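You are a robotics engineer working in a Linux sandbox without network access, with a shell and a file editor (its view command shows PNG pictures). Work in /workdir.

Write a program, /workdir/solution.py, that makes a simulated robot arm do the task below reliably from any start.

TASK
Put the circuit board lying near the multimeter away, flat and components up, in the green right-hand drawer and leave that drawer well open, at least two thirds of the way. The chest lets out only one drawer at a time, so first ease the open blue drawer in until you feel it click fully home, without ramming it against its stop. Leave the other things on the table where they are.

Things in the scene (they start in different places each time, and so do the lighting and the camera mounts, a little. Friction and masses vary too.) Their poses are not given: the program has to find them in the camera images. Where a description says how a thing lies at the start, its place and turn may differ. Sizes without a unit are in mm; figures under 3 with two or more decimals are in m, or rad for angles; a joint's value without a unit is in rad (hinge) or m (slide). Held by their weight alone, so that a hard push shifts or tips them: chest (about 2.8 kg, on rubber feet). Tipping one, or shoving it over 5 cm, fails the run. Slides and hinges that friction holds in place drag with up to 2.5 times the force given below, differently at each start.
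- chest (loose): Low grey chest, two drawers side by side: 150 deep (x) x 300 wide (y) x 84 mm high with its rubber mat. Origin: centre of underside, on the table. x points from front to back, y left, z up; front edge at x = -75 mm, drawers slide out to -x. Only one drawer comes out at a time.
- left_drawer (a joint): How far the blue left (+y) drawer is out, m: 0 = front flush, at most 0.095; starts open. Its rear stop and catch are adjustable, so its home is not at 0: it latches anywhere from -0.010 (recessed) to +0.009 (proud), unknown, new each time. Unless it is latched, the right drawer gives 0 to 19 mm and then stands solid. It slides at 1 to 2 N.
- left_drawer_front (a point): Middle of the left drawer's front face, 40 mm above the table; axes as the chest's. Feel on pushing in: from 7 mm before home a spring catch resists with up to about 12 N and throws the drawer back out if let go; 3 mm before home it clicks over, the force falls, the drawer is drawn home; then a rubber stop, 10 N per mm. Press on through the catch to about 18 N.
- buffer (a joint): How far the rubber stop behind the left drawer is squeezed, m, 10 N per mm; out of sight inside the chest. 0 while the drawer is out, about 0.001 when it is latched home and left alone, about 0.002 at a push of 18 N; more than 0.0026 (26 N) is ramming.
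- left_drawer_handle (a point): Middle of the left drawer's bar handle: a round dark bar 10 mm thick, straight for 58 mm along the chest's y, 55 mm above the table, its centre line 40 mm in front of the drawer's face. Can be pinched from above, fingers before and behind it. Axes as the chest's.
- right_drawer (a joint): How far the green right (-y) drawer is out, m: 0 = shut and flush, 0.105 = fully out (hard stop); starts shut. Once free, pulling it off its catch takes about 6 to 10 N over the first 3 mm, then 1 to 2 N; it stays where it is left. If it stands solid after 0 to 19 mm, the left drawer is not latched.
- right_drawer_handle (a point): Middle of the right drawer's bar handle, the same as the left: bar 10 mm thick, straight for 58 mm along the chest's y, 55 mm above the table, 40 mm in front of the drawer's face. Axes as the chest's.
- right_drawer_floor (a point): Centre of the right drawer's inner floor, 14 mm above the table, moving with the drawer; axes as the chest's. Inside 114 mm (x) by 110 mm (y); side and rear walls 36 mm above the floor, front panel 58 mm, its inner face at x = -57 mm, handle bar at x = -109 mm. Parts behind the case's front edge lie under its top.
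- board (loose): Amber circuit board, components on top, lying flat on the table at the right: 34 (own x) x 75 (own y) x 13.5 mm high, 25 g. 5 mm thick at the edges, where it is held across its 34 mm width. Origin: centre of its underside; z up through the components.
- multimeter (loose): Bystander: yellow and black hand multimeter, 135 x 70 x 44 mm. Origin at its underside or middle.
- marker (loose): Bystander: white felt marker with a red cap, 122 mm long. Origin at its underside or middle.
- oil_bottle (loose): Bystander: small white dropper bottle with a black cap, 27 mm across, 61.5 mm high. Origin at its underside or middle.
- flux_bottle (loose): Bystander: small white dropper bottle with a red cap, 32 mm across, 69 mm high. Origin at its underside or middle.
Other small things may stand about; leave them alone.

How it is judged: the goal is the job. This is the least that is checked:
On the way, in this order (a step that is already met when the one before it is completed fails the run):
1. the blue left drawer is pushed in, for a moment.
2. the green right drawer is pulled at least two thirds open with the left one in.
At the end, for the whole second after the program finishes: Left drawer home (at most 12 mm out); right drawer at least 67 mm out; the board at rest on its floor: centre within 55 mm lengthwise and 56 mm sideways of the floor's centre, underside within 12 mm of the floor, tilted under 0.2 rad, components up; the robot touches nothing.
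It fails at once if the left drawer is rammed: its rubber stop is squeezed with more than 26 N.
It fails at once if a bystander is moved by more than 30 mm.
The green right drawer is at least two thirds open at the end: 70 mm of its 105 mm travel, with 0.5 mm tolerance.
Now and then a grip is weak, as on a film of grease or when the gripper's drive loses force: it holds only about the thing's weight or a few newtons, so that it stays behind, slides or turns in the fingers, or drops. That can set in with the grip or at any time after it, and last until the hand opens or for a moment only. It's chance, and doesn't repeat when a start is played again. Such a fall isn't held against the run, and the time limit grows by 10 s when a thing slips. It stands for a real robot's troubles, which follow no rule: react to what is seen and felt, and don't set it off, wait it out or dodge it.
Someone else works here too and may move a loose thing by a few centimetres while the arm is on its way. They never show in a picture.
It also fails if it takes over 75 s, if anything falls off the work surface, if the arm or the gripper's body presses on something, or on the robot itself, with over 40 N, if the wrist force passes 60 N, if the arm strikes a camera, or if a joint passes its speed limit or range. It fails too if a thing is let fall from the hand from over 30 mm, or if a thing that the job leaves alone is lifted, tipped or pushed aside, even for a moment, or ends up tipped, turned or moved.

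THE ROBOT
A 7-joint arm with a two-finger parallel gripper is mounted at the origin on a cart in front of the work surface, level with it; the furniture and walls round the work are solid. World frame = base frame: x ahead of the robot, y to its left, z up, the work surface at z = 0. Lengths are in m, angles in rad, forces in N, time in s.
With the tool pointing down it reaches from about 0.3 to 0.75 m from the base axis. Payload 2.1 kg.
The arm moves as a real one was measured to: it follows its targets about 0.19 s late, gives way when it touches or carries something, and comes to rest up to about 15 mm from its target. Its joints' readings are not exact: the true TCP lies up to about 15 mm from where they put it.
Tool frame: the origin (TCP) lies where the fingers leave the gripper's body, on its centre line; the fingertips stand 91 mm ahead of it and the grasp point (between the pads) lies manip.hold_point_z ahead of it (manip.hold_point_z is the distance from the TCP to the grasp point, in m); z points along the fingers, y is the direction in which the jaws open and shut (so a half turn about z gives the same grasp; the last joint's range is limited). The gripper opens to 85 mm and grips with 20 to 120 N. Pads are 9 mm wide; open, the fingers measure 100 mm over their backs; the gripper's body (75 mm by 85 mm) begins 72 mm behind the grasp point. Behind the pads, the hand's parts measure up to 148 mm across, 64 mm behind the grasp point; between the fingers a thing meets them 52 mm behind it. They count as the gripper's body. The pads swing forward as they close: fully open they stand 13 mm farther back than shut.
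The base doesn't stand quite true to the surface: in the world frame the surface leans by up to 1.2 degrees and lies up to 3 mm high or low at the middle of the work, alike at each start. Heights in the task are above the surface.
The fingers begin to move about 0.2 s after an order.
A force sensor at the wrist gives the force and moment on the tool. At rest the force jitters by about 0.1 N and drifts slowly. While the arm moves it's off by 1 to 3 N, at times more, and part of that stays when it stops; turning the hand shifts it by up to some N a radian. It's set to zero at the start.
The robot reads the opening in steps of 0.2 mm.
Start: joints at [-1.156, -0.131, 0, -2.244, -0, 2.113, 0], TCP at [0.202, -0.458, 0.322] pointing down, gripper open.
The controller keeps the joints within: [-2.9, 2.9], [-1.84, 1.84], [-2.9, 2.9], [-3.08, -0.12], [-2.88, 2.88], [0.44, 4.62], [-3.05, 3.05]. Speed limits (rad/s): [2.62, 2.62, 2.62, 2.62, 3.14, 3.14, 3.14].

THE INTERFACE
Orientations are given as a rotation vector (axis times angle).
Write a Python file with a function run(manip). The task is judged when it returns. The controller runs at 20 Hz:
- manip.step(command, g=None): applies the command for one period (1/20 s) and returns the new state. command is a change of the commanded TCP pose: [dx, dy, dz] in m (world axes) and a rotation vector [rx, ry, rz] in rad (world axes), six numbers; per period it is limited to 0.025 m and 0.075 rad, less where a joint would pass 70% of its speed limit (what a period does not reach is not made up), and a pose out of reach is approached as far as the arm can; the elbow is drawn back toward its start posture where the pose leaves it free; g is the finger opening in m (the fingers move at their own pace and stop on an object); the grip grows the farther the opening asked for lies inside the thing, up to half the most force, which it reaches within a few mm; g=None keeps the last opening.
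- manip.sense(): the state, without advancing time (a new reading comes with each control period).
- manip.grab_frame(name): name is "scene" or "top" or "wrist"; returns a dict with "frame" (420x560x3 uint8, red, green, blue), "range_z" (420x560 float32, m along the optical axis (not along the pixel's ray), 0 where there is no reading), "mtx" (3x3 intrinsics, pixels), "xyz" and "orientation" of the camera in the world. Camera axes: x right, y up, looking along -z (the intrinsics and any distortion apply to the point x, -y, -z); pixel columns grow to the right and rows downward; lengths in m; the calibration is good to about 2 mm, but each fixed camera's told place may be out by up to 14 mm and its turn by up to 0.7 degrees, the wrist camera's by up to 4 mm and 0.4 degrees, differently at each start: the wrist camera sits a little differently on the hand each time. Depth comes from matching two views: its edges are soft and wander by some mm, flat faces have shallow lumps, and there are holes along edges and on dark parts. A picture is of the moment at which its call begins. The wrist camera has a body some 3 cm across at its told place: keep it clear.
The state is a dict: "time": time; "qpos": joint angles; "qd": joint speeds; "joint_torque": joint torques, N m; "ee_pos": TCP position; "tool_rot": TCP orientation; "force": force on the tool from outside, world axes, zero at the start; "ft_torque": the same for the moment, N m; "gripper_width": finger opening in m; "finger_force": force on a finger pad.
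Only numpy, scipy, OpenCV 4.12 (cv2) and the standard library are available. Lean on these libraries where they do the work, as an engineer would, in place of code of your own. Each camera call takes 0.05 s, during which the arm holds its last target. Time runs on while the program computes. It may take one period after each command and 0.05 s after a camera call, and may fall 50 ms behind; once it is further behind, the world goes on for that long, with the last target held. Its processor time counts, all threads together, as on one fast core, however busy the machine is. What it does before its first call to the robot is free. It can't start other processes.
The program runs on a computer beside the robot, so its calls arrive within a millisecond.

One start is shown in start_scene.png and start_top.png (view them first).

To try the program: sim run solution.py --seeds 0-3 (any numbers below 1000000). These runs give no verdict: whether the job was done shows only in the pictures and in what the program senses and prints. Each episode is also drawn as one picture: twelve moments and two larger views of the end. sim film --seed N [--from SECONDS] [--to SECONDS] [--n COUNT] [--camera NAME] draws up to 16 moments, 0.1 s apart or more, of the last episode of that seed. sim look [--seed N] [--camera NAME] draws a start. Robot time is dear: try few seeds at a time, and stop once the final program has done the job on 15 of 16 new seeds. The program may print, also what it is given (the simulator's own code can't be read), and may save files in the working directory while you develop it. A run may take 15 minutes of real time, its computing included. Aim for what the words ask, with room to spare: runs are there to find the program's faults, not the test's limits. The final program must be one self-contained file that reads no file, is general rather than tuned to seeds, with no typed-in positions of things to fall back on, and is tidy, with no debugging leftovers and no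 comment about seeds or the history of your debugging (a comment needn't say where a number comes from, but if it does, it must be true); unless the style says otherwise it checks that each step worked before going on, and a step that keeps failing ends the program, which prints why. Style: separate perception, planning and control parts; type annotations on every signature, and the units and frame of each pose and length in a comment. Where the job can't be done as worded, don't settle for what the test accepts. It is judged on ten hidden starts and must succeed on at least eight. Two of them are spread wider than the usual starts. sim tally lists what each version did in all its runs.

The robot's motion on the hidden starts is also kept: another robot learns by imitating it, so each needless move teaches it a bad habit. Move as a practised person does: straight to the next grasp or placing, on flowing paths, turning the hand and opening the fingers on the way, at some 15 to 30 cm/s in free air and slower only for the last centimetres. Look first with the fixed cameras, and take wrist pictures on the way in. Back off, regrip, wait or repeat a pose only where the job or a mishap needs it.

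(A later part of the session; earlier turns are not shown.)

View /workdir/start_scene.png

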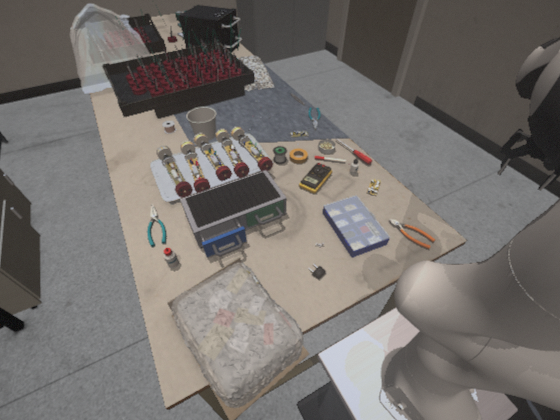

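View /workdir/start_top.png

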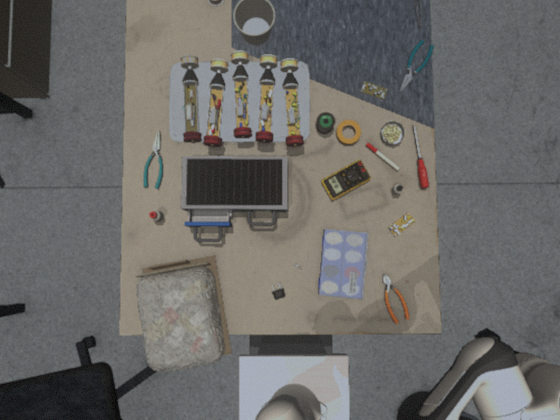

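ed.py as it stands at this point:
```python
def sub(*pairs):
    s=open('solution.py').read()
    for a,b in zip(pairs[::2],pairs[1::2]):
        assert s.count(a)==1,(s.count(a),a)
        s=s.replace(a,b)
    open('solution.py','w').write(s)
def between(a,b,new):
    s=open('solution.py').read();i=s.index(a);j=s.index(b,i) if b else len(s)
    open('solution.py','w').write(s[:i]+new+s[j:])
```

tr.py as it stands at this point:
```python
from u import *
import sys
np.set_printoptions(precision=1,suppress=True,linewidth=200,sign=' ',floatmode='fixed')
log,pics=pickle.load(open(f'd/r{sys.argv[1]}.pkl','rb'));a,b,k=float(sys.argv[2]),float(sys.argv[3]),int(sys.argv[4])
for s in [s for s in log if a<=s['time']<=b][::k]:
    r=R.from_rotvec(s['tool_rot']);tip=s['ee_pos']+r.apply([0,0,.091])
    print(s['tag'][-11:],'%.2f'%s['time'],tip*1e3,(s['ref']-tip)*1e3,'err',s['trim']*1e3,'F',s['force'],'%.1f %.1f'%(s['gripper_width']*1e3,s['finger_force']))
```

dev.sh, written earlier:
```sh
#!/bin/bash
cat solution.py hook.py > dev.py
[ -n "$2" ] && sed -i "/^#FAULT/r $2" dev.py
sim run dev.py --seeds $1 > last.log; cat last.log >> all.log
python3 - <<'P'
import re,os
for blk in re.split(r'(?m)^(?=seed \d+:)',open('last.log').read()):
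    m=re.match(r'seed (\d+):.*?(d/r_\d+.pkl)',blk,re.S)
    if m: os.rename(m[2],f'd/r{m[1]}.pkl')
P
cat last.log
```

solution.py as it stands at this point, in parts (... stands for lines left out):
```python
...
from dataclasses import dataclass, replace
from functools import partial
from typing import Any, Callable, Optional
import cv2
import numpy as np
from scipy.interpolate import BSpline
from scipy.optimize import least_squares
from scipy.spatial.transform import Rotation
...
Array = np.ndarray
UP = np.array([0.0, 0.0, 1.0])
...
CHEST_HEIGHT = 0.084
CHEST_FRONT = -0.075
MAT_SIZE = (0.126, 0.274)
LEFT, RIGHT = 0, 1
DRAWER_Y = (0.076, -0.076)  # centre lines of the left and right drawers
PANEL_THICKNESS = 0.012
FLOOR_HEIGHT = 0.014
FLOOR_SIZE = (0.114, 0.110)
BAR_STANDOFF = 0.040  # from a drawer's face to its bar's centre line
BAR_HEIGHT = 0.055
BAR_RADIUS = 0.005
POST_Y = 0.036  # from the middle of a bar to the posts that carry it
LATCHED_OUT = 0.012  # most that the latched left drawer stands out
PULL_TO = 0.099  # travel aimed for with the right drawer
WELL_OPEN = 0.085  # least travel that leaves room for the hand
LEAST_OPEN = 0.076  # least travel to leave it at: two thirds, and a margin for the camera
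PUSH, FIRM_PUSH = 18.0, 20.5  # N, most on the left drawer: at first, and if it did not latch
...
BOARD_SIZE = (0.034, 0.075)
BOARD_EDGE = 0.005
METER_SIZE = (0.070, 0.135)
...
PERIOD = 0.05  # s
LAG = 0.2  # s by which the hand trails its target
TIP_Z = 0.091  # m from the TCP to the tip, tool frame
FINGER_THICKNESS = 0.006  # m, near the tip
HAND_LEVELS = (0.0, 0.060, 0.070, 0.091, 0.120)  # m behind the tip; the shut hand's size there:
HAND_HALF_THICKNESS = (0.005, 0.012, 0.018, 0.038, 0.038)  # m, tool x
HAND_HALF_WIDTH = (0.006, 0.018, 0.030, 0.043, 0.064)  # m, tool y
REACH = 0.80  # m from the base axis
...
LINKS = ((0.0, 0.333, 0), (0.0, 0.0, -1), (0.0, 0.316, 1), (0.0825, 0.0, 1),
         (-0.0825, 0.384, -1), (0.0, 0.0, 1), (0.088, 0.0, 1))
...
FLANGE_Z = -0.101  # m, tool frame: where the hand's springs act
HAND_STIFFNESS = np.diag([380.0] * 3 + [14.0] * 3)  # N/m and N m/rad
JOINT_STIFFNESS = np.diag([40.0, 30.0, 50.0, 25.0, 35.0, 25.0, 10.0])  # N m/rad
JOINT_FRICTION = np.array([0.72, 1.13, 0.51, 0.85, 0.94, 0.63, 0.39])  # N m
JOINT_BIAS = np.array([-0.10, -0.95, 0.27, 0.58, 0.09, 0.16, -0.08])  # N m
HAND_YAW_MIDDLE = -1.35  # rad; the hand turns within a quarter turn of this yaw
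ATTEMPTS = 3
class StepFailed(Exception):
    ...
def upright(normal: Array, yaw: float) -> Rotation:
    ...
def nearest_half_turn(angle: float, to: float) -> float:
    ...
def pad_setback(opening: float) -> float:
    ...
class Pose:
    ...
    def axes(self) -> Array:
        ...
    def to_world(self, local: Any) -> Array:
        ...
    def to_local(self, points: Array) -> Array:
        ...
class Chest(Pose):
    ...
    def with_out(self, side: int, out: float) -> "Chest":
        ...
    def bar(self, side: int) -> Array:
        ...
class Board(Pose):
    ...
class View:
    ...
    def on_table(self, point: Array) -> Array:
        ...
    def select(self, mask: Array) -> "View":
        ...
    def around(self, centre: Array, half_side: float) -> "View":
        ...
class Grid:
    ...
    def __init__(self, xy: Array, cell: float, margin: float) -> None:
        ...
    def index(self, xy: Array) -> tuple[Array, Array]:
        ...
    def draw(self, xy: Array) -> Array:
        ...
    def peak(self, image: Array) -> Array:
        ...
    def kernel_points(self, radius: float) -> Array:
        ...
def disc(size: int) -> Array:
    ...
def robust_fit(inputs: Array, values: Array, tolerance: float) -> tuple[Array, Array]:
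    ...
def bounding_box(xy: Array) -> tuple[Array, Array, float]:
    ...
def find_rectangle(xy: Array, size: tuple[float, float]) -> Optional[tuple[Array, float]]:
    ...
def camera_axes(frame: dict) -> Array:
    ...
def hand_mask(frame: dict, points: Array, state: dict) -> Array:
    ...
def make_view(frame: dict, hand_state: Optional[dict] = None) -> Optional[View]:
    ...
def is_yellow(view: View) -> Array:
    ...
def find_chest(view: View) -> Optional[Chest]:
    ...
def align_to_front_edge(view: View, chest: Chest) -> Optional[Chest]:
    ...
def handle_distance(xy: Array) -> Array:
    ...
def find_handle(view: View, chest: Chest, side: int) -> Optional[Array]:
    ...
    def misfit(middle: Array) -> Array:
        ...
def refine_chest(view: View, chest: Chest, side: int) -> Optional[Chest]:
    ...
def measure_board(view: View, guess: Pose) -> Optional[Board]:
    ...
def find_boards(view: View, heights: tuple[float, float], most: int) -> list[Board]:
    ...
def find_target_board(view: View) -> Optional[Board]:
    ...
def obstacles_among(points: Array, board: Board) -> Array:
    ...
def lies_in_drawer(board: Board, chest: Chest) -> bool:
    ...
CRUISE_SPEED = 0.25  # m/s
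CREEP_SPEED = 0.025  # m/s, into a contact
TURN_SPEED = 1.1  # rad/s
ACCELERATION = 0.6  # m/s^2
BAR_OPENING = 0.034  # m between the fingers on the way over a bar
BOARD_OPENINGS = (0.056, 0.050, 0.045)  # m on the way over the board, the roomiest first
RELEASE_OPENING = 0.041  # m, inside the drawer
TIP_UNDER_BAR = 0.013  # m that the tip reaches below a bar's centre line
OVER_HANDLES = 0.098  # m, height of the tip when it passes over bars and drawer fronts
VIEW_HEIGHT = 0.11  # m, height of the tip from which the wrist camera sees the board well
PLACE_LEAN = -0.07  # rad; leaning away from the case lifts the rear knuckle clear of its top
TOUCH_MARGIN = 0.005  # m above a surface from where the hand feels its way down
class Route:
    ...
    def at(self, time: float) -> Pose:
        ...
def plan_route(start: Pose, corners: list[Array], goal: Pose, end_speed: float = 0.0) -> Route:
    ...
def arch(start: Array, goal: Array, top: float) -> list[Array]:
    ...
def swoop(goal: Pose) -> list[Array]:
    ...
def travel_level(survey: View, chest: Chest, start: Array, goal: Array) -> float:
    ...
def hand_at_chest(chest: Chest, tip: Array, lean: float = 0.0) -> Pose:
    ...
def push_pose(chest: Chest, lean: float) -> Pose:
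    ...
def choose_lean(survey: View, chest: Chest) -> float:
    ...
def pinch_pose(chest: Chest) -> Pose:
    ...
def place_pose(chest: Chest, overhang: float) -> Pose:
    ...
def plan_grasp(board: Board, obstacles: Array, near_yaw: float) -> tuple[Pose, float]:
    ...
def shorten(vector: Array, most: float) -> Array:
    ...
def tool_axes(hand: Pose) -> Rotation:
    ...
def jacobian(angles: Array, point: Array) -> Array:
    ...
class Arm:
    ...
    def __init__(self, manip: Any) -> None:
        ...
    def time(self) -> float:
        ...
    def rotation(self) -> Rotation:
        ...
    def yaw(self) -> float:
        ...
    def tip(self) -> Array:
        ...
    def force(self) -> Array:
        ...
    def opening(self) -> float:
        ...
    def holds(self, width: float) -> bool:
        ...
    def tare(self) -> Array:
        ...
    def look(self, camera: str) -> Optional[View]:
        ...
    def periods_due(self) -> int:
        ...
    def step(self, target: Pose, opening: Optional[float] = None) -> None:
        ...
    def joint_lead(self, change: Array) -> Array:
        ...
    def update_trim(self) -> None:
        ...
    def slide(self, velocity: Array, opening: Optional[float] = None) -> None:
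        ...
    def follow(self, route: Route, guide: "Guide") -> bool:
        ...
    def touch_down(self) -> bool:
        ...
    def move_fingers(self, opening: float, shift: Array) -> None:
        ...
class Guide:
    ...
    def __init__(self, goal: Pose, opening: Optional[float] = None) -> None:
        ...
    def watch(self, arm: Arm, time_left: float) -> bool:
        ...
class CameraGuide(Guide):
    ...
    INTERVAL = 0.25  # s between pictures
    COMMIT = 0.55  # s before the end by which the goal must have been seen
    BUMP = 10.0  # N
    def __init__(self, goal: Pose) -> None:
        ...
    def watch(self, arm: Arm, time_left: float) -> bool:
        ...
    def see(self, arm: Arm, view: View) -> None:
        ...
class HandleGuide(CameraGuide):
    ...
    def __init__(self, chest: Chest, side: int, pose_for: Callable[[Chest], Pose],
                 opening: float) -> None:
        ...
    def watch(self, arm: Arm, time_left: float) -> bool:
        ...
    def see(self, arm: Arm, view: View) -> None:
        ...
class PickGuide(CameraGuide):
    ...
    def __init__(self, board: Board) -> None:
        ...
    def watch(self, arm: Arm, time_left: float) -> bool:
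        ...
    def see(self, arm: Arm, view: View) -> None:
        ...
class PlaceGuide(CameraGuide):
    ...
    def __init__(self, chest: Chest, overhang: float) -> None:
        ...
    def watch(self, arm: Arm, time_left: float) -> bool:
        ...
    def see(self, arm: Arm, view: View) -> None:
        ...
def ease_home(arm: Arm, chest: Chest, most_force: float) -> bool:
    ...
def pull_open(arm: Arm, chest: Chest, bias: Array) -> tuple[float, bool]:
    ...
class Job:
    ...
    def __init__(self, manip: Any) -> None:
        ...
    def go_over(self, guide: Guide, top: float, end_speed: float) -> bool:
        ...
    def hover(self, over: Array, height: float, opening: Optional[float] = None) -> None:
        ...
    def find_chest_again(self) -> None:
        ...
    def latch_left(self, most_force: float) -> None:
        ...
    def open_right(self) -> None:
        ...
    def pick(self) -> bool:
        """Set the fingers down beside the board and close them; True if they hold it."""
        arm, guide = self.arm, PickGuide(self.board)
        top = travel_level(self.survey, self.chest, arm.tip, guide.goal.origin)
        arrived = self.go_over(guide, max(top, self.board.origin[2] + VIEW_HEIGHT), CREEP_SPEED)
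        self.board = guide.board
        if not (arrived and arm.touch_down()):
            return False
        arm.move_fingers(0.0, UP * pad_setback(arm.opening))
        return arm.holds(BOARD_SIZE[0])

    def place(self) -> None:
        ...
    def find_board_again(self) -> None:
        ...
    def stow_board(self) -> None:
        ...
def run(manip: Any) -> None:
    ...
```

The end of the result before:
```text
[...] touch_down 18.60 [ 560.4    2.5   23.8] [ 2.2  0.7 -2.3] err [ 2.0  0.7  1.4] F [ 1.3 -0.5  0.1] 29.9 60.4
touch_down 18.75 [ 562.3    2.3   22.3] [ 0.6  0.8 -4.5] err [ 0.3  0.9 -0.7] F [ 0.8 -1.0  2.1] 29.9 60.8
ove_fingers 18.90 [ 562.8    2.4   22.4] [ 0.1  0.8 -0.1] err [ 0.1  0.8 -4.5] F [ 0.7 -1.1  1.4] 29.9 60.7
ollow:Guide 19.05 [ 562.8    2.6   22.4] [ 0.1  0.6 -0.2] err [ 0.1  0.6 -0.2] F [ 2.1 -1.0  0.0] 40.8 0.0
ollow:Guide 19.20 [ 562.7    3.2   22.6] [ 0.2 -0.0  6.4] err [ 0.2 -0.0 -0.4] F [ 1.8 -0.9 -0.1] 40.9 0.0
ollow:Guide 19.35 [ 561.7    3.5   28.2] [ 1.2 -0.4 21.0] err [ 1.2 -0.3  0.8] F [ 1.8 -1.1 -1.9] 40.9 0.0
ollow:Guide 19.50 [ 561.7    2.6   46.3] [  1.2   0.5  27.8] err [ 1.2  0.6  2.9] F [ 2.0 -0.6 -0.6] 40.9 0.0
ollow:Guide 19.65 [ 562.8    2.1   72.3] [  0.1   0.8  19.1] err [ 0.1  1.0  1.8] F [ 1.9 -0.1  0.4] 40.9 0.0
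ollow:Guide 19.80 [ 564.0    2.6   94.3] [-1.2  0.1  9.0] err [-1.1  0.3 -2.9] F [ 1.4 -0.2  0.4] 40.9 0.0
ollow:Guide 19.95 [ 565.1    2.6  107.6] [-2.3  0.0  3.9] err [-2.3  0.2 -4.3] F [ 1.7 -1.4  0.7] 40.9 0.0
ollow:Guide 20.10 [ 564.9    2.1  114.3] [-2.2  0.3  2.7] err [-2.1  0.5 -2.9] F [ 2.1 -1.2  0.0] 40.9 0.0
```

```bash
cd /workdir; python3 - <<'E'
from ed import *
sub('''        arm.move_fingers(0.0, UP * pad_setback(arm.opening))
''','''        swing = pad_setback(arm.opening) - pad_setback(BOARD_SIZE[0])
        arm.move_fingers(0.0, UP * (swing - 0.0005))  # the fingertips skim the surface
''')
E
for s in 6 12 17 20; do ./dev.sh $s; done
```

```text
seed 6: ran (23.47 s, 0.12 s of it while the program computed)
  peaks (forces smoothed over 0.04 s; joint_speed as a share of its limit): {'wrist_N': 20.67, 'joint_speed': 0.3}
  printed:
    Stopped: the board does not come down on the drawer's floor.
    0.05-0.05    find_chest [0.636  0.1748 0.0064] yaw -0.024 out 0.0739 0.0000 n [0.002  0.0046]
    0.05-0.05    find_boards [[ 0.6583 -0.1562  0.0107] yaw 2.514 tilt 0.13 up True]
    3.05-3.05    refine_chest [0.6418 0.1631 0.0094] yaw -0.056 out 0.0723 0.0000 n [-0.0005  0.0258]
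    3.30-3.30    refine_chest [0.6416 0.1654 0.011 ] yaw -0.054 out 0.0717 0.0000 n [-0.0024  0.0256]
    3.55-3.55    refine_chest [0.641  0.1675 0.0125] yaw -0.053 out 0.0716 0.0000 n [-0.0041  0.0239]
    3.80-3.80    refine_chest [0.6406 0.1697 0.013 ] yaw -0.049 out 0.0710 0.0000 n [-0.0043  0.0225]
    0.05-4.15 follow:HandleGuide True w 0 ff 0
    4.15-7.30 ease_home True w -0 ff 5.1
    8.65-8.65    refine_chest None
    8.90-8.90    refine_chest [0.6483 0.1711 0.0118] yaw -0.072 out 0.0000 0.0002 n [-0.0029  0.0171]
    9.15-9.15    refine_chest [0.6481 0.1715 0.0105] yaw -0.071 out 0.0000 0.0001 n [-0.0006  0.0126]
    9.40-9.40    refine_chest [0.6478 0.172  0.0104] yaw -0.073 out 0.0000 -0.0001 n [-0.0005  0.0114]
    7.30-9.75 follow:HandleGuide True w 0.034 ff 0
    9.75-10.15 move_fingers None w 0.0063 ff 50.6
    10.15-11.95 pull_open [0.09875 False] w 0.0057 ff 60.6
    11.95-12.30 move_fingers None w 0.0265 ff 0
    14.05-14.05    find_boards [[ 0.6584 -0.1613  0.0117] yaw 2.507 tilt 0.03 up True]
    14.30-14.30    find_boards [[ 0.6584 -0.1612  0.0116] yaw 2.538 tilt 0.04 up True]
    14.55-14.55    find_boards [[ 0.659  -0.1602  0.0113] yaw 2.517 tilt 0.04 up True]
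    14.80-14.80    find_boards [[ 0.657  -0.1573  0.0111] yaw 2.508 tilt 0.01 up True]
    15.05-15.05    find_boards [[ 0.6597 -0.1585  0.011 ] yaw 2.520 tilt 0.02 up True]
    12.30-15.25 follow:PickGuide True w 0.0559 ff 0
    15.25-15.85 touch_down True w 0.0559 ff 2
    15.85-16.30 move_fingers None w 0.0299 ff 60.4
    18.05-18.05    refine_chest [0.627  0.171  0.0089] yaw -0.127 out 0.0000 0.0728 n [0.0015 0.0131]
    18.30-18.30    refine_chest [0.6264 0.1719 0.0098] yaw -0.126 out 0.0000 0.0734 n [-0.0002  0.0125]
    18.55-18.55    refine_chest [0.6254 0.1722 0.0107] yaw -0.128 out 0.0000 0.0732 n [-0.0011  0.0094]
    16.30-18.95 follow:PlaceGuide False w 0.0299 ff 72.4
    19.55-19.55    refine_chest [0.625  0.1757 0.0107] yaw -0.118 out 0.0000 0.0694 n [-0.0012  0.0084]
    19.80-19.80    refine_chest [0.6252 0.1738 0.0107] yaw -0.122 out 0.0000 0.0700 n [-0.0013  0.009 ]
    20.05-20.05    refine_chest [0.6253 0.1742 0.0108] yaw -0.119 out 0.0000 0.0704 n [-0.0011  0.0086]
    18.95-20.45 follow:PlaceGuide False w 0.0299 ff 76.8
    21.05-21.05    refine_chest [0.625  0.1757 0.0108] yaw -0.117 out 0.0000 0.0663 n [-0.001   0.0073]
    21.30-21.30    refine_chest [0.6252 0.1736 0.0106] yaw -0.124 out 0.0000 0.0666 n [-0.0008  0.0082]
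    21.55-21.55    refine_chest [0.6252 0.1731 0.0107] yaw -0.127 out 0.0000 0.0665 n [-0.0009  0.0087]
    20.45-22.00 follow:PlaceGuide False w 0.0299 ff 75.2
    d/r_45944566.pkl
seed 6 drawn, picture: /workdir/pics/film_34_6.png
1 run
seed 12: ran (24.05 s)
  peaks (forces smoothed over 0.04 s; joint_speed as a share of its limit): {'wrist_N': 13.6, 'joint_speed': 0.32}
  printed:
    Done: the board lies in the open green drawer.
    0.05-0.05    find_chest [ 0.6426  0.2137 -0.0029] yaw -0.087 out 0.0846 0.0000 n [ 0.0045 -0.0047]
    0.05-0.05    find_boards [[ 0.5531 -0.2789 -0.0045] yaw 2.731 tilt 0.12 up True]
    3.20-3.20    refine_chest [0.6417 0.1896 0.0093] yaw -0.103 out 0.0806 0.0000 n [0.0001 0.0245]
    3.45-3.45    refine_chest [0.6414 0.1915 0.0112] yaw -0.102 out 0.0804 0.0000 n [-0.0024  0.0244]
    3.70-3.70    refine_chest [0.6408 0.1929 0.0123] yaw -0.103 out 0.0803 0.0000 n [-0.0033  0.0225]
    3.95-3.95    refine_chest [0.6408 0.1948 0.0128] yaw -0.103 out 0.0803 0.0000 n [-0.004   0.0217]
    0.05-4.30 follow:HandleGuide True w 0 ff 0
    4.30-8.00 ease_home True w -0 ff 5.9
    9.40-9.40    refine_chest None
    9.65-9.65    refine_chest [0.6503 0.1954 0.0109] yaw -0.133 out 0.0000 0.0002 n [-0.0013  0.0141]
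    9.90-9.90    refine_chest [0.6506 0.1959 0.0099] yaw -0.131 out 0.0000 0.0003 n [-0.0006  0.011 ]
    10.15-10.15    refine_chest [0.6505 0.1968 0.0098] yaw -0.131 out 0.0000 0.0001 n [-0.      0.0089]
    8.00-10.50 follow:HandleGuide True w 0.034 ff 0
    10.50-10.90 move_fingers None w 0.0063 ff 52
    10.90-12.40 pull_open [0.099 False] w 0.0057 ff 59.5
    12.40-12.75 move_fingers None w 0.0267 ff 0
    14.85-14.85    find_boards []
    15.10-15.10    find_boards []
    15.35-15.35    find_boards [[ 0.5522 -0.2948  0.0102] yaw 2.724 tilt 0.02 up True]
    15.60-15.60    find_boards [[ 0.553  -0.2958  0.0105] yaw 2.725 tilt 0.02 up True]
    15.85-15.85    find_boards [[ 0.5532 -0.2951  0.0103] yaw 2.721 tilt 0.03 up True]
    16.10-16.10    find_boards [[ 0.554  -0.2934  0.0102] yaw 2.716 tilt 0.01 up True]
    12.75-16.35 follow:PickGuide True w 0.0559 ff 0
    16.35-16.90 touch_down True w 0.0559 ff 4.1
    16.90-17.35 move_fingers None w 0.0299 ff 60.3
    19.55-19.55    refine_chest [0.6524 0.1945 0.0079] yaw -0.130 out 0.0000 0.1007 n [0.002  0.0107]
    19.80-19.80    refine_chest [0.6511 0.1961 0.0091] yaw -0.127 out 0.0000 0.1008 n [-0.0001  0.0092]
    20.05-20.05    refine_chest [0.6504 0.1971 0.0097] yaw -0.126 out 0.0000 0.1009 n [-0.001   0.0083]
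    17.35-20.75 follow:PlaceGuide True w 0.0299 ff 60.4
    20.75-21.25 touch_down True w 0.0299 ff 61.6
    21.25-21.50 move_fingers None w 0.0359 ff 0
    21.50-22.60 follow:Guide True w 0.0409 ff 0
    22.65-22.65    find_boards [[0.5187 0.1359 0.0246] yaw 3.005 tilt 0.01 up True]
    22.65-22.65    refine_chest [0.6506 0.1984 0.0104] yaw -0.122 out 0.0000 0.1005 n [-0.0023  0.0064]
    22.65-22.65    lies_in_drawer True
    d/r_45556179.pkl
seed 12 drawn, picture: /workdir/pics/film_35_12.png
1 run
seed 17: ran (22.4 s)
  peaks (forces smoothed over 0.04 s; joint_speed as a share of its limit): {'wrist_N': 15.45, 'joint_speed': 0.27}
  printed:
    Done: the board lies in the open green drawer.
    0.05-0.05    find_chest [0.6506 0.1028 0.0034] yaw 0.041 out 0.0678 0.0000 n [ 0.011  -0.0017]
    0.05-0.05    find_boards [[ 0.462  -0.3785  0.0084] yaw 1.925 tilt 0.18 up True]
    2.70-2.70    refine_chest [0.6647 0.0821 0.0102] yaw 0.019 out 0.0656 0.0000 n [-0.0012  0.0143]
    2.95-2.95    refine_chest [0.6646 0.0842 0.0113] yaw 0.021 out 0.0656 0.0000 n [-0.0036  0.0134]
    3.20-3.20    refine_chest [0.664  0.0858 0.0121] yaw 0.020 out 0.0654 0.0000 n [-0.0061  0.0121]
    3.45-3.45    refine_chest [0.6636 0.0879 0.0122] yaw 0.023 out 0.0652 0.0000 n [-0.0066  0.011 ]
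    0.05-3.80 follow:HandleGuide True w 0 ff 0
    3.80-6.85 ease_home True w -0 ff 7
    8.20-8.20    refine_chest None
    8.45-8.45    refine_chest [0.6663 0.09   0.0115] yaw 0.019 out 0.0000 0.0002 n [-0.0049  0.0107]
    8.70-8.70    refine_chest [0.6671 0.0882 0.0105] yaw 0.019 out 0.0000 0.0004 n [-0.0035  0.0122]
    8.95-8.95    refine_chest [0.6672 0.0886 0.0105] yaw 0.019 out 0.0000 0.0002 n [-0.0037  0.0111]
    6.85-9.30 follow:HandleGuide True w 0.034 ff 0
    9.30-9.70 move_fingers None w 0.0063 ff 50.7
    9.70-11.20 pull_open [0.09852 False] w 0.0057 ff 59.8
    11.20-11.55 move_fingers None w 0.0265 ff 0
    13.50-13.50    find_boards [[ 0.4751 -0.3966  0.0128] yaw 1.924 tilt 0.06 up True]
    13.75-13.75    find_boards [[ 0.4759 -0.3955  0.012 ] yaw 1.915 tilt 0.03 up True]
    14.00-14.00    find_boards [[ 0.4768 -0.3946  0.0112] yaw 1.915 tilt 0.01 up True]
    14.25-14.25    find_boards [[ 0.4775 -0.3941  0.0112] yaw 1.921 tilt 0.01 up True]
    14.50-14.50    find_boards [[ 0.4775 -0.3936  0.0112] yaw 1.922 tilt 0.01 up True]
    11.55-14.70 follow:PickGuide True w 0.0559 ff 0
    14.70-15.30 touch_down True w 0.0559 ff 0
    15.30-15.75 move_fingers None w 0.0299 ff 60.4
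    17.85-17.85    refine_chest [0.6708 0.0841 0.0078] yaw 0.014 out 0.0000 0.1005 n [0.0004 0.0135]
    18.10-18.10    refine_chest [0.6686 0.0863 0.009 ] yaw 0.020 out 0.0000 0.1003 n [-0.0016  0.0119]
    18.35-18.35    refine_chest [0.6674 0.0884 0.0097] yaw 0.025 out 0.0000 0.1003 n [-0.0026  0.011 ]
    15.75-19.05 follow:PlaceGuide True w 0.0299 ff 60.4
    19.05-19.60 touch_down True w 0.0299 ff 61.1
    19.60-19.85 move_fingers None w 0.0359 ff 0
    19.85-20.95 follow:Guide True w 0.0409 ff 0
    21.00-21.00    find_boards [[0.5465 0.0102 0.0246] yaw 0.023 tilt 0.00 up True]
    21.00-21.00    refine_chest [0.6674 0.0885 0.0104] yaw 0.020 out 0.0000 0.0994 n [-0.0036  0.0099]
    21.00-21.00    lies_in_drawer True
    d/r_47096792.pkl
seed 17 drawn, picture: /workdir/pics/film_36_17.png
1 run
seed 20: ran (21.95 s, 0.05 s of it while the program computed)
  peaks (forces smoothed over 0.04 s; joint_speed as a share of its limit): {'wrist_N': 17.11, 'joint_speed': 0.48}; upsets: ['board was moved 26 mm at 12.6 s']
  printed:
    Done: the board lies in the open green drawer.
    0.05-0.05    find_chest [0.6274 0.0686 0.0157] yaw 0.012 out 0.0746 0.0000 n [0.0089 0.0093]
    0.10-0.10    find_boards [[ 0.5256 -0.343   0.0183] yaw 1.409 tilt 0.11 up True]
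    2.60-2.60    refine_chest [0.6308 0.0673 0.0057] yaw -0.018 out 0.0731 0.0000 n [0.0057 0.019 ]
    2.85-2.85    refine_chest [0.6307 0.0696 0.0071] yaw -0.016 out 0.0732 0.0000 n [0.0038 0.0186]
    3.10-3.10    refine_chest [0.6307 0.0719 0.0086] yaw -0.016 out 0.0733 0.0000 n [0.0005 0.0157]
    3.35-3.35    refine_chest [0.6303 0.0739 0.0088] yaw -0.015 out 0.0728 0.0000 n [-0.0002  0.0142]
    0.10-3.70 follow:HandleGuide True w 0 ff 0
    3.70-6.65 ease_home True w -0 ff 7.4
    8.00-8.00    refine_chest None
    8.25-8.25    refine_chest [0.632  0.0749 0.0084] yaw -0.016 out 0.0000 0.0005 n [0.0005 0.0146]
    8.50-8.50    refine_chest [0.6325 0.0738 0.0074] yaw -0.014 out 0.0000 0.0006 n [0.0014 0.0148]
    8.75-8.75    refine_chest [0.6326 0.0742 0.007 ] yaw -0.013 out 0.0000 0.0005 n [0.0028 0.0143]
    6.65-9.10 follow:HandleGuide True w 0.034 ff 0
    9.10-9.50 move_fingers None w 0.0063 ff 53.1
    9.50-11.00 pull_open [0.09914 False] w 0.0058 ff 59
    11.00-11.35 move_fingers None w 0.0267 ff 0
    13.35-13.35    find_boards []
    13.60-13.60    find_boards [[ 0.5072 -0.3233  0.0092] yaw 1.343 tilt 0.01 up True]
    13.85-13.85    find_boards [[ 0.5084 -0.322   0.0085] yaw 1.362 tilt 0.02 up True]
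    14.10-14.10    find_boards [[ 0.5089 -0.3212  0.0086] yaw 1.348 tilt 0.00 up True]
    14.35-14.35    find_boards [[ 0.5095 -0.3205  0.009 ] yaw 1.352 tilt 0.00 up True]
    11.35-14.55 follow:PickGuide True w 0.0559 ff 0
    14.55-15.10 touch_down True w 0.0559 ff 2.1
    15.10-15.55 move_fingers None w 0.0297 ff 60.1
    17.50-17.50    refine_chest [0.6347 0.0702 0.0045] yaw -0.018 out 0.0000 0.1013 n [0.0039 0.0171]
    17.75-17.75    refine_chest [0.6341 0.0713 0.0055] yaw -0.020 out 0.0000 0.1016 n [0.0038 0.0159]
    18.00-18.00    refine_chest [0.633  0.0749 0.0066] yaw -0.008 out 0.0000 0.1015 n [0.0023 0.0141]
    15.55-18.70 follow:PlaceGuide True w 0.0297 ff 60.1
    18.70-19.15 touch_down True w 0.0297 ff 60.2
    19.15-19.40 move_fingers None w 0.0357 ff 0
    19.40-20.50 follow:Guide True w 0.0409 ff 0
    20.55-20.55    find_boards [[ 0.5102 -0.0012  0.0223] yaw 0.002 tilt 0.01 up True]
    20.55-20.55    refine_chest [0.6329 0.0752 0.0071] yaw -0.009 out 0.0000 0.1016 n [0.0017 0.0136]
    20.55-20.55    lies_in_drawer True
    d/r_48544463.pkl
seed 20 drawn, picture: /workdir/pics/film_37_20.png
1 run
```

```bash
cd /workdir; python3 tr.py 6 3.9 7.6 2; python3 tr.py 6 9.8 12.3 1; echo; python3 tr.py 12 4 8.2 2
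```

```text
HandleGuide 3.90 [ 437.0  247.5   72.6] [-2.9  0.2 -8.5] err [ 0.6 -0.6  2.0] F [ 0.4 -0.3 -1.1] 0.0 0.0
HandleGuide 4.00 [ 435.5  247.2   64.9] [-3.1  1.2 -5.7] err [-0.3  0.2  2.5] F [ 0.4 -0.7 -0.7] 0.0 0.0
HandleGuide 4.10 [ 433.8  247.5   59.1] [-2.7  1.4 -3.8] err [-0.6  0.6  2.5] F [ 0.4 -1.2 -0.9] 0.0 0.0
ease_home 4.20 [ 432.1  248.3   54.9] [-2.0  0.7 -2.7] err [-0.4  0.4  2.2] F [ 0.9 -0.5 -0.8] 0.0 0.0
ease_home 4.30 [ 430.6  248.7   52.5] [ 2.5  0.1 -0.2] err [-0.0  0.2  1.1] F [ 0.0 -0.4 -0.6] 0.0 0.0
ease_home 4.40 [ 431.6  248.3   51.8] [ 8.5  0.2  0.5] err [-0.5  0.6  0.5] F [ 0.1 -0.0 -1.0] 0.0 0.0
ease_home 4.50 [ 437.1  247.1   52.5] [13.0  0.9 -0.1] err [-1.0  1.6 -0.2] F [-0.0 -1.3 -0.8] 0.0 0.0
ease_home 4.60 [ 443.6  245.7   53.5] [16.5  1.8 -1.1] err [ 1.5  2.6 -1.2] F [-3.2  0.3 -0.9] -0.0 1.5
ease_home 4.70 [ 448.8  245.5   53.6] [21.2  1.5 -1.1] err [ 6.2  2.3 -1.2] F [-4.0 -0.1  0.4] -0.0 1.9
ease_home 4.80 [ 456.3  245.2   53.7] [23.8  1.4 -1.1] err [ 8.8  2.1 -1.2] F [-3.2  0.3 -0.1] -0.0 1.9
ease_home 4.90 [ 465.2  244.8   53.8] [23.9  1.3 -1.2] err [ 9.8  2.0 -1.2] F [-3.5  1.1 -1.1] -0.0 2.0
ease_home 5.00 [ 474.5  244.4   53.8] [22.0  1.3 -1.2] err [10.3  1.9 -1.2] F [-2.9  0.5 -0.3] -0.0 1.9
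ease_home 5.10 [ 482.7  244.2   53.8] [19.4  1.3 -1.2] err [10.3  1.7 -1.2] F [-2.4 -0.7 -0.4] -0.0 1.9
ease_home 5.20 [ 489.4  244.0   53.9] [16.8  1.3 -1.2] err [10.1  1.6 -1.2] F [-3.3 -0.5 -0.2] -0.0 1.8
ease_home 5.30 [ 494.8  243.9   53.9] [14.5  1.2 -1.2] err [ 9.6  1.5 -1.2] F [-2.8 -0.4 -0.2] -0.0 1.8
ease_home 5.40 [ 498.9  243.7   53.9] [13.3  1.2 -1.2] err [ 8.8  1.4 -1.2] F [-2.6 -1.0  0.2] -0.0 1.7
ease_home 5.50 [ 502.3  243.6   54.0] [12.9  1.2 -1.2] err [ 8.5  1.4 -1.3] F [-2.5 -0.9  0.7] -0.0 1.7
ease_home 5.60 [ 505.3  243.5   54.0] [12.9  1.1 -1.2] err [ 8.4  1.4 -1.3] F [-3.1 -1.1  0.2] -0.0 1.7
ease_home 5.70 [ 508.2  243.4   54.0] [13.0  1.1 -1.3] err [ 8.5  1.3 -1.3] F [-3.2 -0.5  0.3] -0.0 1.7
ease_home 5.80 [ 511.1  243.3   54.1] [13.1  1.1 -1.3] err [ 8.6  1.3 -1.3] F [-3.4 -1.0  0.0] -0.0 1.7
ease_home 5.90 [ 514.0  243.2   54.1] [13.2  1.0 -1.3] err [ 8.7  1.3 -1.3] F [-3.4 -0.6  0.0] -0.0 2.4
ease_home 6.00 [ 514.2  243.1   54.2] [16.0  1.0 -1.3] err [11.5  1.2 -1.4] F [-5.3 -0.8  0.5] -0.0 2.9
ease_home 6.10 [ 514.3  243.1   54.2] [18.9  0.9 -1.4] err [14.4  1.1 -1.4] F [-6.5 -0.9  0.9] -0.0 3.4
ease_home 6.20 [ 514.4  243.0   54.3] [21.8  0.8 -1.5] err [17.3  1.0 -1.5] F [-7.5 -0.8  1.0] -0.0 3.9
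ease_home 6.30 [ 514.5  242.9   54.4] [23.7  0.7 -1.5] err [20.2  0.9 -1.5] F [-8.3 -0.8  1.1] -0.0 4.3
ease_home 6.40 [ 514.7  242.9   54.5] [25.5  0.7 -1.6] err [22.5  0.8 -1.6] F [-9.3 -0.9  1.1] -0.0 4.7
ease_home 6.50 [ 514.9  242.9   54.5] [27.3  0.6 -1.6] err [24.3  0.8 -1.6] F [-9.9 -1.1  1.0] -0.0 5.0
ease_home 6.60 [ 515.1  242.8   54.6] [29.1  0.6 -1.7] err [26.1  0.7 -1.7] F [-10.4  -1.2   1.2] -0.0 5.3
ease_home 6.70 [ 515.5  242.8   54.6] [30.7  0.5 -1.7] err [27.7  0.7 -1.7] F [-10.8  -1.0   0.9] -0.0 5.5
ease_home 6.80 [ 516.4  242.7   54.7] [31.8  0.5 -1.7] err [28.8  0.6 -1.8] F [-10.4  -1.1   1.5] -0.0 5.3
ease_home 6.90 [ 522.3  242.7   55.0] [27.9  0.4 -2.1] err [24.9  0.5 -2.1] F [-3.8 -1.3 -2.0] -0.0 3.9
ease_home 7.00 [ 525.7  243.1   55.0] [27.0 -0.2 -2.0] err [23.5  0.0 -2.0] F [-9.9 -0.8  2.1] -0.0 5.2
ease_home 7.10 [ 526.5  243.3   55.0] [28.2 -0.4 -2.1] err [24.7 -0.3 -2.1] F [-10.3  -0.7   1.8] -0.0 5.2
ease_home 7.20 [ 527.3  243.5   55.1] [29.4 -0.7 -2.1] err [26.4 -0.5 -2.1] F [-10.0  -0.8   1.3] -0.0 5.2
ease_home 7.30 [ 528.6  243.8   55.1] [30.1 -1.1 -2.1] err [27.1 -0.9 -2.1] F [-10.1  -0.4   1.9] -0.0 5.1
HandleGuide 7.40 [ 530.4  244.2   55.1] [27.8 -1.5 -2.0] err [27.3 -1.4 -2.1] F [-9.1  0.1  2.5] -0.0 5.3
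HandleGuide 7.50 [ 530.7  244.3   55.0] [22.2 -1.4 -1.7] err [29.0 -1.7 -2.1] F [-9.4 -0.7  1.9] -0.0 4.9
HandleGuide 7.60 [ 530.5  244.5   54.9] [10.5 -1.1 -1.0] err [26.2 -1.7 -1.8] F [-6.7 -1.8  3.1] -0.0 4.2
ove_fingers 9.80 [ 525.1  103.0   54.2] [ 2.6  2.0 -1.1] err [ 2.6  1.9  1.9] F [ 1.3 -1.0  0.2] 34.0 0.0
ove_fingers 9.85 [ 525.1  103.3   52.6] [ 2.6  1.7  0.5] err [ 2.6  1.7  1.7] F [ 0.7 -0.6 -0.5] 34.0 0.0
ove_fingers 9.90 [ 525.1  103.4   51.5] [ 2.6  1.6  1.6] err [ 2.6  1.6  1.7] F [ 0.8 -0.2 -0.1] 34.0 0.0
ove_fingers 9.95 [ 525.1  103.5   51.0] [ 2.6  1.5  2.1] err [ 2.6  1.5  2.1] F [ 0.8 -0.9 -0.6] 34.0 0.0
ove_fingers 10.00 [ 525.1  103.6   50.9] [ 2.5  1.4  2.2] err [ 2.5  1.4  2.2] F [ 0.8 -0.7 -0.4] 28.0 0.0
ove_fingers 10.05 [ 525.2  103.6   50.9] [ 2.4  1.4  2.2] err [ 2.4  1.4  2.2] F [ 1.1 -0.7  0.1] 20.5 0.0
ove_fingers 10.10 [ 525.6  103.7   51.0] [ 2.0  1.3  2.1] err [ 2.0  1.3  2.1] F [ 8.0 -1.5 -3.5] 13.1 4.1
ove_fingers 10.15 [ 527.8  103.9   51.3] [-0.1  1.1  1.8] err [-0.1  1.1  1.8] F [-1.2 -1.4  6.0] 6.3 50.6
pull_open 10.20 [ 527.8  103.9   51.4] [-0.2  1.1  1.7] err [-0.2  1.1  1.7] F [-1.6 -2.0  4.2] 5.7 60.7
pull_open 10.25 [ 527.8  103.9   51.4] [-1.4  1.2  1.7] err [-0.2  1.1  1.7] F [-1.7 -2.0  3.8] 5.7 60.6
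pull_open 10.30 [ 527.8  103.9   51.5] [-3.8  1.4  1.6] err [-0.1  1.1  1.6] F [ 0.8 -1.8  0.8] 5.7 60.3
pull_open 10.35 [ 527.6  104.0   51.5] [-6.2  1.5  1.6] err [ 0.0  1.0  1.6] F [ 3.3 -2.1 -2.2] 5.7 60.1
pull_open 10.40 [ 527.6  104.0   51.5] [-8.6  1.6  1.6] err [-1.2  1.1  1.6] F [ 4.0 -2.7 -1.7] 5.7 60.1
pull_open 10.45 [ 527.5  104.1   51.5] [-11.1   1.7   1.6] err [-3.6  1.2  1.6] F [ 5.2 -3.0 -2.6] 5.7 60.0
pull_open 10.50 [ 527.5  104.1   51.5] [-13.5   1.9   1.6] err [-6.0  1.3  1.6] F [ 6.4 -3.2 -2.8] 5.7 60.0
pull_open 10.55 [ 527.4  104.2   51.5] [-16.0   2.0   1.6] err [-8.5  1.5  1.6] F [ 7.6 -3.3 -3.5] 5.7 59.9
pull_open 10.60 [ 527.4  104.2   51.5] [-18.4   2.1   1.6] err [-10.9   1.6   1.6] F [ 8.0 -3.0 -3.5] 5.7 59.9
pull_open 10.65 [ 527.0  104.5   51.5] [-20.5   2.0   1.6] err [-13.0   1.5   1.6] F [ 8.4 -3.2 -3.7] 5.7 59.9
pull_open 10.70 [ 526.1  105.0   51.5] [-22.1   1.7   1.6] err [-14.6   1.1   1.6] F [ 8.9 -2.9 -3.8] 5.7 59.9
pull_open 10.75 [ 524.7  105.7   51.5] [-23.2   1.2   1.6] err [-15.7   0.6   1.6] F [ 8.5 -2.9 -4.2] 5.7 59.9
pull_open 10.80 [ 523.0  106.5   51.5] [-24.0   0.5   1.6] err [-16.5  -0.0   1.6] F [ 8.7 -2.1 -4.6] 5.7 59.9
pull_open 10.85 [ 521.0  107.4   51.5] [-24.5  -0.1   1.6] err [-17.1  -0.7   1.6] F [ 9.2 -1.9 -3.9] 5.7 60.0
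pull_open 10.90 [ 518.9  108.2   51.4] [-26.1  -0.7   1.6] err [-17.4  -1.3   1.6] F [ 9.2 -1.9 -3.7] 5.7 60.0
pull_open 10.95 [ 516.6  109.0   51.4] [-26.3  -1.3   1.6] err [-17.6  -1.9   1.6] F [ 8.6 -1.3 -4.2] 5.7 60.0
pull_open 11.00 [ 514.1  109.7   51.4] [-26.3  -1.8   1.6] err [-17.6  -2.4   1.6] F [ 9.3 -0.8 -3.9] 5.7 60.1
pull_open 11.05 [ 511.6  110.3   51.4] [-27.5  -2.1   1.6] err [-18.8  -2.7   1.6] F [ 8.7 -0.5 -4.3] 5.7 60.2
pull_open 11.10 [ 508.9  110.8   51.4] [-27.4  -2.4   1.6] err [-18.7  -3.0   1.6] F [ 9.0 -0.4 -4.5] 5.7 60.2
pull_open 11.15 [ 506.2  111.2   51.4] [-28.4  -2.6   1.6] err [-18.4  -3.3   1.6] F [10.3 -0.1 -4.6] 5.7 60.3
pull_open 11.20 [ 503.3  111.6   51.4] [-28.0  -2.8   1.6] err [-19.3  -3.4   1.6] F [10.2 -0.5 -4.6] 5.7 60.4
pull_open 11.25 [ 500.2  111.9   51.4] [-27.4  -2.9   1.6] err [-18.6  -3.5   1.6] F [ 8.3 -0.4 -4.0] 5.7 60.5
pull_open 11.30 [ 496.4  112.2   51.4] [-26.1  -3.0   1.6] err [-18.6  -3.6   1.7] F [ 2.1  0.2  0.8] 5.7 61.0
pull_open 11.35 [ 491.4  112.7   51.4] [-24.8  -3.3   1.6] err [-16.1  -3.9   1.6] F [ 4.9  1.0 -3.0] 5.7 60.6
pull_open 11.40 [ 486.3  113.3   51.4] [-24.7  -3.5   1.6] err [-13.5  -4.3   1.6] F [ 4.8  0.2 -1.9] 5.7 60.7
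pull_open 11.45 [ 481.2  113.8   51.4] [-25.8  -3.6   1.6] err [-10.9  -4.7   1.6] F [ 5.1  0.3 -2.6] 5.7 60.7
pull_open 11.50 [ 476.0  114.4   51.4] [-26.2  -3.8   1.6] err [-9.4 -5.0  1.6] F [ 5.3 -0.1 -2.1] 5.7 60.7
pull_open 11.55 [ 470.8  115.0   51.4] [-26.2  -4.0   1.6] err [-9.2 -5.2  1.6] F [ 5.3  0.1 -2.0] 5.7 60.7
pull_open 11.60 [ 465.5  115.6   51.4] [-25.5  -4.2   1.6] err [-10.2  -5.3   1.6] F [ 5.0 -0.3 -2.4] 5.7 60.7
pull_open 11.65 [ 460.3  116.2   51.4] [-24.4  -4.5   1.6] err [-10.4  -5.5   1.6] F [ 5.3 -0.4 -2.8] 5.7 60.7
pull_open 11.70 [ 455.1  116.8   51.4] [-22.9  -4.8   1.6] err [-10.5  -5.7   1.6] F [ 6.1  0.4 -3.0] 5.7 60.6
pull_open 11.75 [ 450.1  117.3   51.4] [-21.1  -5.2   1.6] err [-10.1  -6.0   1.6] F [ 5.5  0.4 -2.8] 5.7 60.6
pull_open 11.80 [ 445.5  117.9   51.4] [-19.2  -5.5   1.6] err [-9.7 -6.2  1.6] F [ 5.2  0.7 -2.9] 5.7 60.6
pull_open 11.85 [ 441.2  118.3   51.4] [-17.2  -5.8   1.6] err [-9.1 -6.4  1.6] F [ 5.5  0.9 -3.1] 5.7 60.6
pull_open 11.90 [ 437.4  118.8   51.4] [-15.2  -6.1   1.6] err [-8.4 -6.6  1.6] F [ 3.9  1.0 -3.3] 5.7 60.6
pull_open 11.95 [ 434.1  119.1   51.4] [-13.3  -6.4   1.6] err [-7.8 -6.8  1.6] F [ 4.3  0.7 -4.0] 5.7 60.6
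ove_fingers 12.00 [ 431.3  119.5   51.4] [-11.5  -6.6   1.6] err [-7.2 -6.9  1.6] F [ 3.8  1.2 -3.8] 5.7 60.6
ove_fingers 12.05 [ 428.9  119.7   51.4] [-7.2 -7.0  1.6] err [-6.6 -7.0  1.6] F [ 3.0  2.3 -3.7] 5.7 60.6
ove_fingers 12.10 [ 427.9  119.8   51.3] [-4.3 -7.3  1.6] err [-7.0 -7.1  1.6] F [ 2.2  1.1 -2.2] 5.7 60.8
ove_fingers 12.15 [ 427.9  119.8   51.3] [-2.4 -7.4  1.6] err [-8.1 -7.0  1.6] F [ 3.2  1.2 -2.1] 5.7 60.8
ove_fingers 12.20 [ 427.7  119.7   51.2] [-0.4 -7.4  1.8] err [-6.1 -7.0  1.8] F [ 1.0 -0.5  0.0] 11.5 0.0
ove_fingers 12.25 [ 427.0  118.8   51.0] [ 2.3 -6.6  2.0] err [-3.4 -6.2  2.0] F [ 0.7 -1.3 -0.2] 19.1 0.0
ove_fingers 12.30 [ 426.9  117.7   51.2] [ 2.3 -5.6  1.8] err [-1.5 -5.3  1.8] F [ 1.1 -1.0  0.2] 26.5 0.0

HandleGuide 4.00 [ 433.3  283.4   74.6] [-2.3  0.0 -6.0] err [ 0.4 -0.7  1.7] F [ 0.2  1.5  0.9] 0.0 0.0
HandleGuide 4.10 [ 431.2  283.1   66.3] [-3.1  1.6 -6.3] err [-0.2  0.3  2.2] F [-0.4  1.4  0.7] 0.0 0.0
HandleGuide 4.20 [ 429.7  283.3   59.9] [-2.9  2.2 -4.1] err [-0.6  0.8  2.5] F [-0.6  1.1 -0.1] 0.0 0.0
HandleGuide 4.30 [ 427.7  284.6   55.4] [-2.0  1.3 -2.9] err [-0.3  0.6  2.3] F [-0.3  1.1  0.2] 0.0 0.0
ease_home 4.40 [ 426.0  285.7   52.5] [ 0.5  0.3 -0.6] err [ 0.2  0.1  1.5] F [-0.3  0.8 -0.3] 0.0 0.0
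ease_home 4.50 [ 425.7  285.8   51.6] [ 5.8 -0.4  0.4] err [-0.2  0.2  0.3] F [-1.0  0.8  0.2] 0.0 0.0
ease_home 4.60 [ 429.1  284.8   51.8] [11.3 -0.3  0.2] err [-0.7  0.9  0.2] F [-1.1  0.7  0.3] 0.0 0.0
ease_home 4.70 [ 436.4  282.8   52.9] [14.0  0.6 -0.8] err [-0.9  2.2 -0.9] F [-0.2  0.5  0.6] 0.0 0.0
ease_home 4.80 [ 442.3  281.7   53.4] [18.0  0.8 -1.2] err [ 3.1  2.3 -1.3] F [-4.0  1.8  0.1] -0.0 1.7
ease_home 4.90 [ 448.3  281.0   53.5] [22.0  0.4 -1.3] err [ 7.0  1.9 -1.4] F [-4.7  2.2  0.2] -0.0 1.9
ease_home 5.00 [ 456.4  280.3   53.6] [23.8  0.1 -1.3] err [ 8.9  1.7 -1.4] F [-4.0  1.8  0.7] -0.0 2.0
ease_home 5.10 [ 465.7  279.4   53.6] [24.3 -0.0 -1.3] err [ 9.5  1.5 -1.4] F [-5.1  1.8  0.2] -0.0 2.0
ease_home 5.20 [ 475.3  278.6   53.7] [22.7 -0.0 -1.3] err [ 9.9  1.3 -1.3] F [-4.9  2.6  0.2] -0.0 2.0
ease_home 5.30 [ 484.0  277.9   53.7] [20.3 -0.0 -1.3] err [10.2  1.0 -1.3] F [-4.5  1.7  0.8] -0.0 1.9
ease_home 5.40 [ 491.2  277.4   53.7] [17.8  0.1 -1.3] err [10.2  0.8 -1.3] F [-3.9  1.9  0.9] -0.0 1.9
ease_home 5.50 [ 496.9  277.0   53.8] [15.3  0.1 -1.3] err [ 9.9  0.7 -1.3] F [-3.5  1.1  0.9] -0.0 1.8
ease_home 5.60 [ 501.4  276.6   53.8] [13.8  0.2 -1.3] err [ 9.4  0.6 -1.3] F [-3.7  0.5  0.7] -0.0 1.7
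ease_home 5.70 [ 504.9  276.4   53.8] [13.3  0.1 -1.3] err [ 8.8  0.6 -1.3] F [-3.4  0.7  0.4] -0.0 1.7
ease_home 5.80 [ 508.0  276.1   53.9] [13.2  0.1 -1.3] err [ 8.7  0.6 -1.3] F [-3.7  0.8  1.4] -0.0 1.7
ease_home 5.90 [ 510.8  275.8   53.9] [13.3  0.0 -1.3] err [ 8.8  0.5 -1.3] F [-3.5  0.8  0.6] -0.0 1.7
ease_home 6.00 [ 513.7  275.6   53.9] [13.4 -0.0 -1.3] err [ 9.0  0.4 -1.4] F [-3.7  0.6  1.0] -0.0 1.7
ease_home 6.10 [ 516.6  275.3   54.0] [13.5 -0.1 -1.3] err [ 9.0  0.4 -1.4] F [-3.5  0.8  1.9] -0.0 1.7
ease_home 6.20 [ 519.6  275.1   54.0] [13.5 -0.1 -1.3] err [ 9.1  0.3 -1.4] F [-4.2  0.9  1.5] -0.0 1.7
ease_home 6.30 [ 520.2  275.0   54.0] [15.9 -0.3 -1.4] err [11.4  0.2 -1.4] F [-6.3  0.8  1.8] -0.0 2.9
ease_home 6.40 [ 520.3  274.9   54.1] [18.8 -0.6 -1.4] err [14.4 -0.1 -1.5] F [-6.8  0.4  1.5] -0.0 3.3
ease_home 6.50 [ 520.4  274.8   54.2] [21.7 -0.8 -1.5] err [17.2 -0.3 -1.5] F [-8.2  0.6  1.7] -0.0 3.8
ease_home 6.60 [ 520.5  274.8   54.3] [24.1 -1.0 -1.6] err [20.1 -0.6 -1.6] F [-9.0  0.7  1.8] -0.0 4.3
ease_home 6.70 [ 520.6  274.7   54.3] [25.9 -1.1 -1.6] err [22.9 -0.8 -1.6] F [-9.8  0.6  2.4] -0.0 4.7
ease_home 6.80 [ 520.8  274.6   54.4] [27.7 -1.3 -1.6] err [24.7 -1.0 -1.7] F [-10.1   0.9   2.6] -0.0 5.0
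ease_home 6.90 [ 521.1  274.6   54.4] [29.4 -1.4 -1.7] err [26.5 -1.1 -1.7] F [-10.9   0.9   2.4] -0.0 5.3
ease_home 7.00 [ 521.4  274.5   54.5] [31.1 -1.6 -1.7] err [28.1 -1.2 -1.7] F [-11.3   0.9   2.6] -0.0 5.5
ease_home 7.10 [ 522.1  274.4   54.5] [32.4 -1.7 -1.8] err [29.4 -1.4 -1.8] F [-11.6   0.9   2.7] -0.0 5.5
ease_home 7.20 [ 525.7  274.2   54.7] [30.8 -1.6 -1.9] err [27.8 -1.3 -1.9] F [-3.7  0.5  0.6] -0.0 0.1
ease_home 7.30 [ 530.8  274.2   54.6] [28.2 -1.9 -1.8] err [24.7 -1.5 -1.8] F [-11.4   0.7   5.1] -0.0 6.1
ease_home 7.40 [ 530.7  274.1   54.8] [30.2 -2.0 -1.9] err [26.7 -1.7 -2.0] F [-11.5   0.9   3.6] -0.0 5.7
ease_home 7.50 [ 530.8  274.1   54.8] [32.2 -2.2 -2.0] err [29.2 -1.9 -2.0] F [-12.3   0.8   2.9] -0.0 5.8
ease_home 7.60 [ 530.9  274.0   54.9] [34.1 -2.3 -2.1] err [31.1 -2.0 -2.1] F [-12.8   0.6   3.0] -0.0 6.1
ease_home 7.70 [ 531.0  274.0   55.0] [35.9 -2.5 -2.1] err [32.9 -2.2 -2.1] F [-13.2   0.7   2.8] -0.0 6.5
ease_home 7.80 [ 531.3  274.0   55.0] [37.6 -2.7 -2.1] err [34.7 -2.4 -2.1] F [-13.6   1.3   2.9] -0.0 6.4
ease_home 7.90 [ 533.6  274.5   55.0] [37.3 -3.4 -2.1] err [34.3 -3.1 -2.1] F [-12.6   1.2   2.1] -0.0 6.0
ease_home 8.00 [ 536.7  275.0   55.0] [36.2 -4.1 -2.1] err [33.3 -3.8 -2.1] F [-12.4   1.6   2.1] -0.0 5.9
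HandleGuide 8.10 [ 539.3  275.4   54.9] [32.9 -4.5 -2.0] err [32.6 -4.4 -2.0] F [-12.2   2.1   3.2] -0.0 6.1
HandleGuide 8.20 [ 539.7  275.6   54.9] [27.4 -4.0 -1.7] err [34.2 -4.8 -2.0] F [-11.5   1.3   3.0] -0.0 5.8
```

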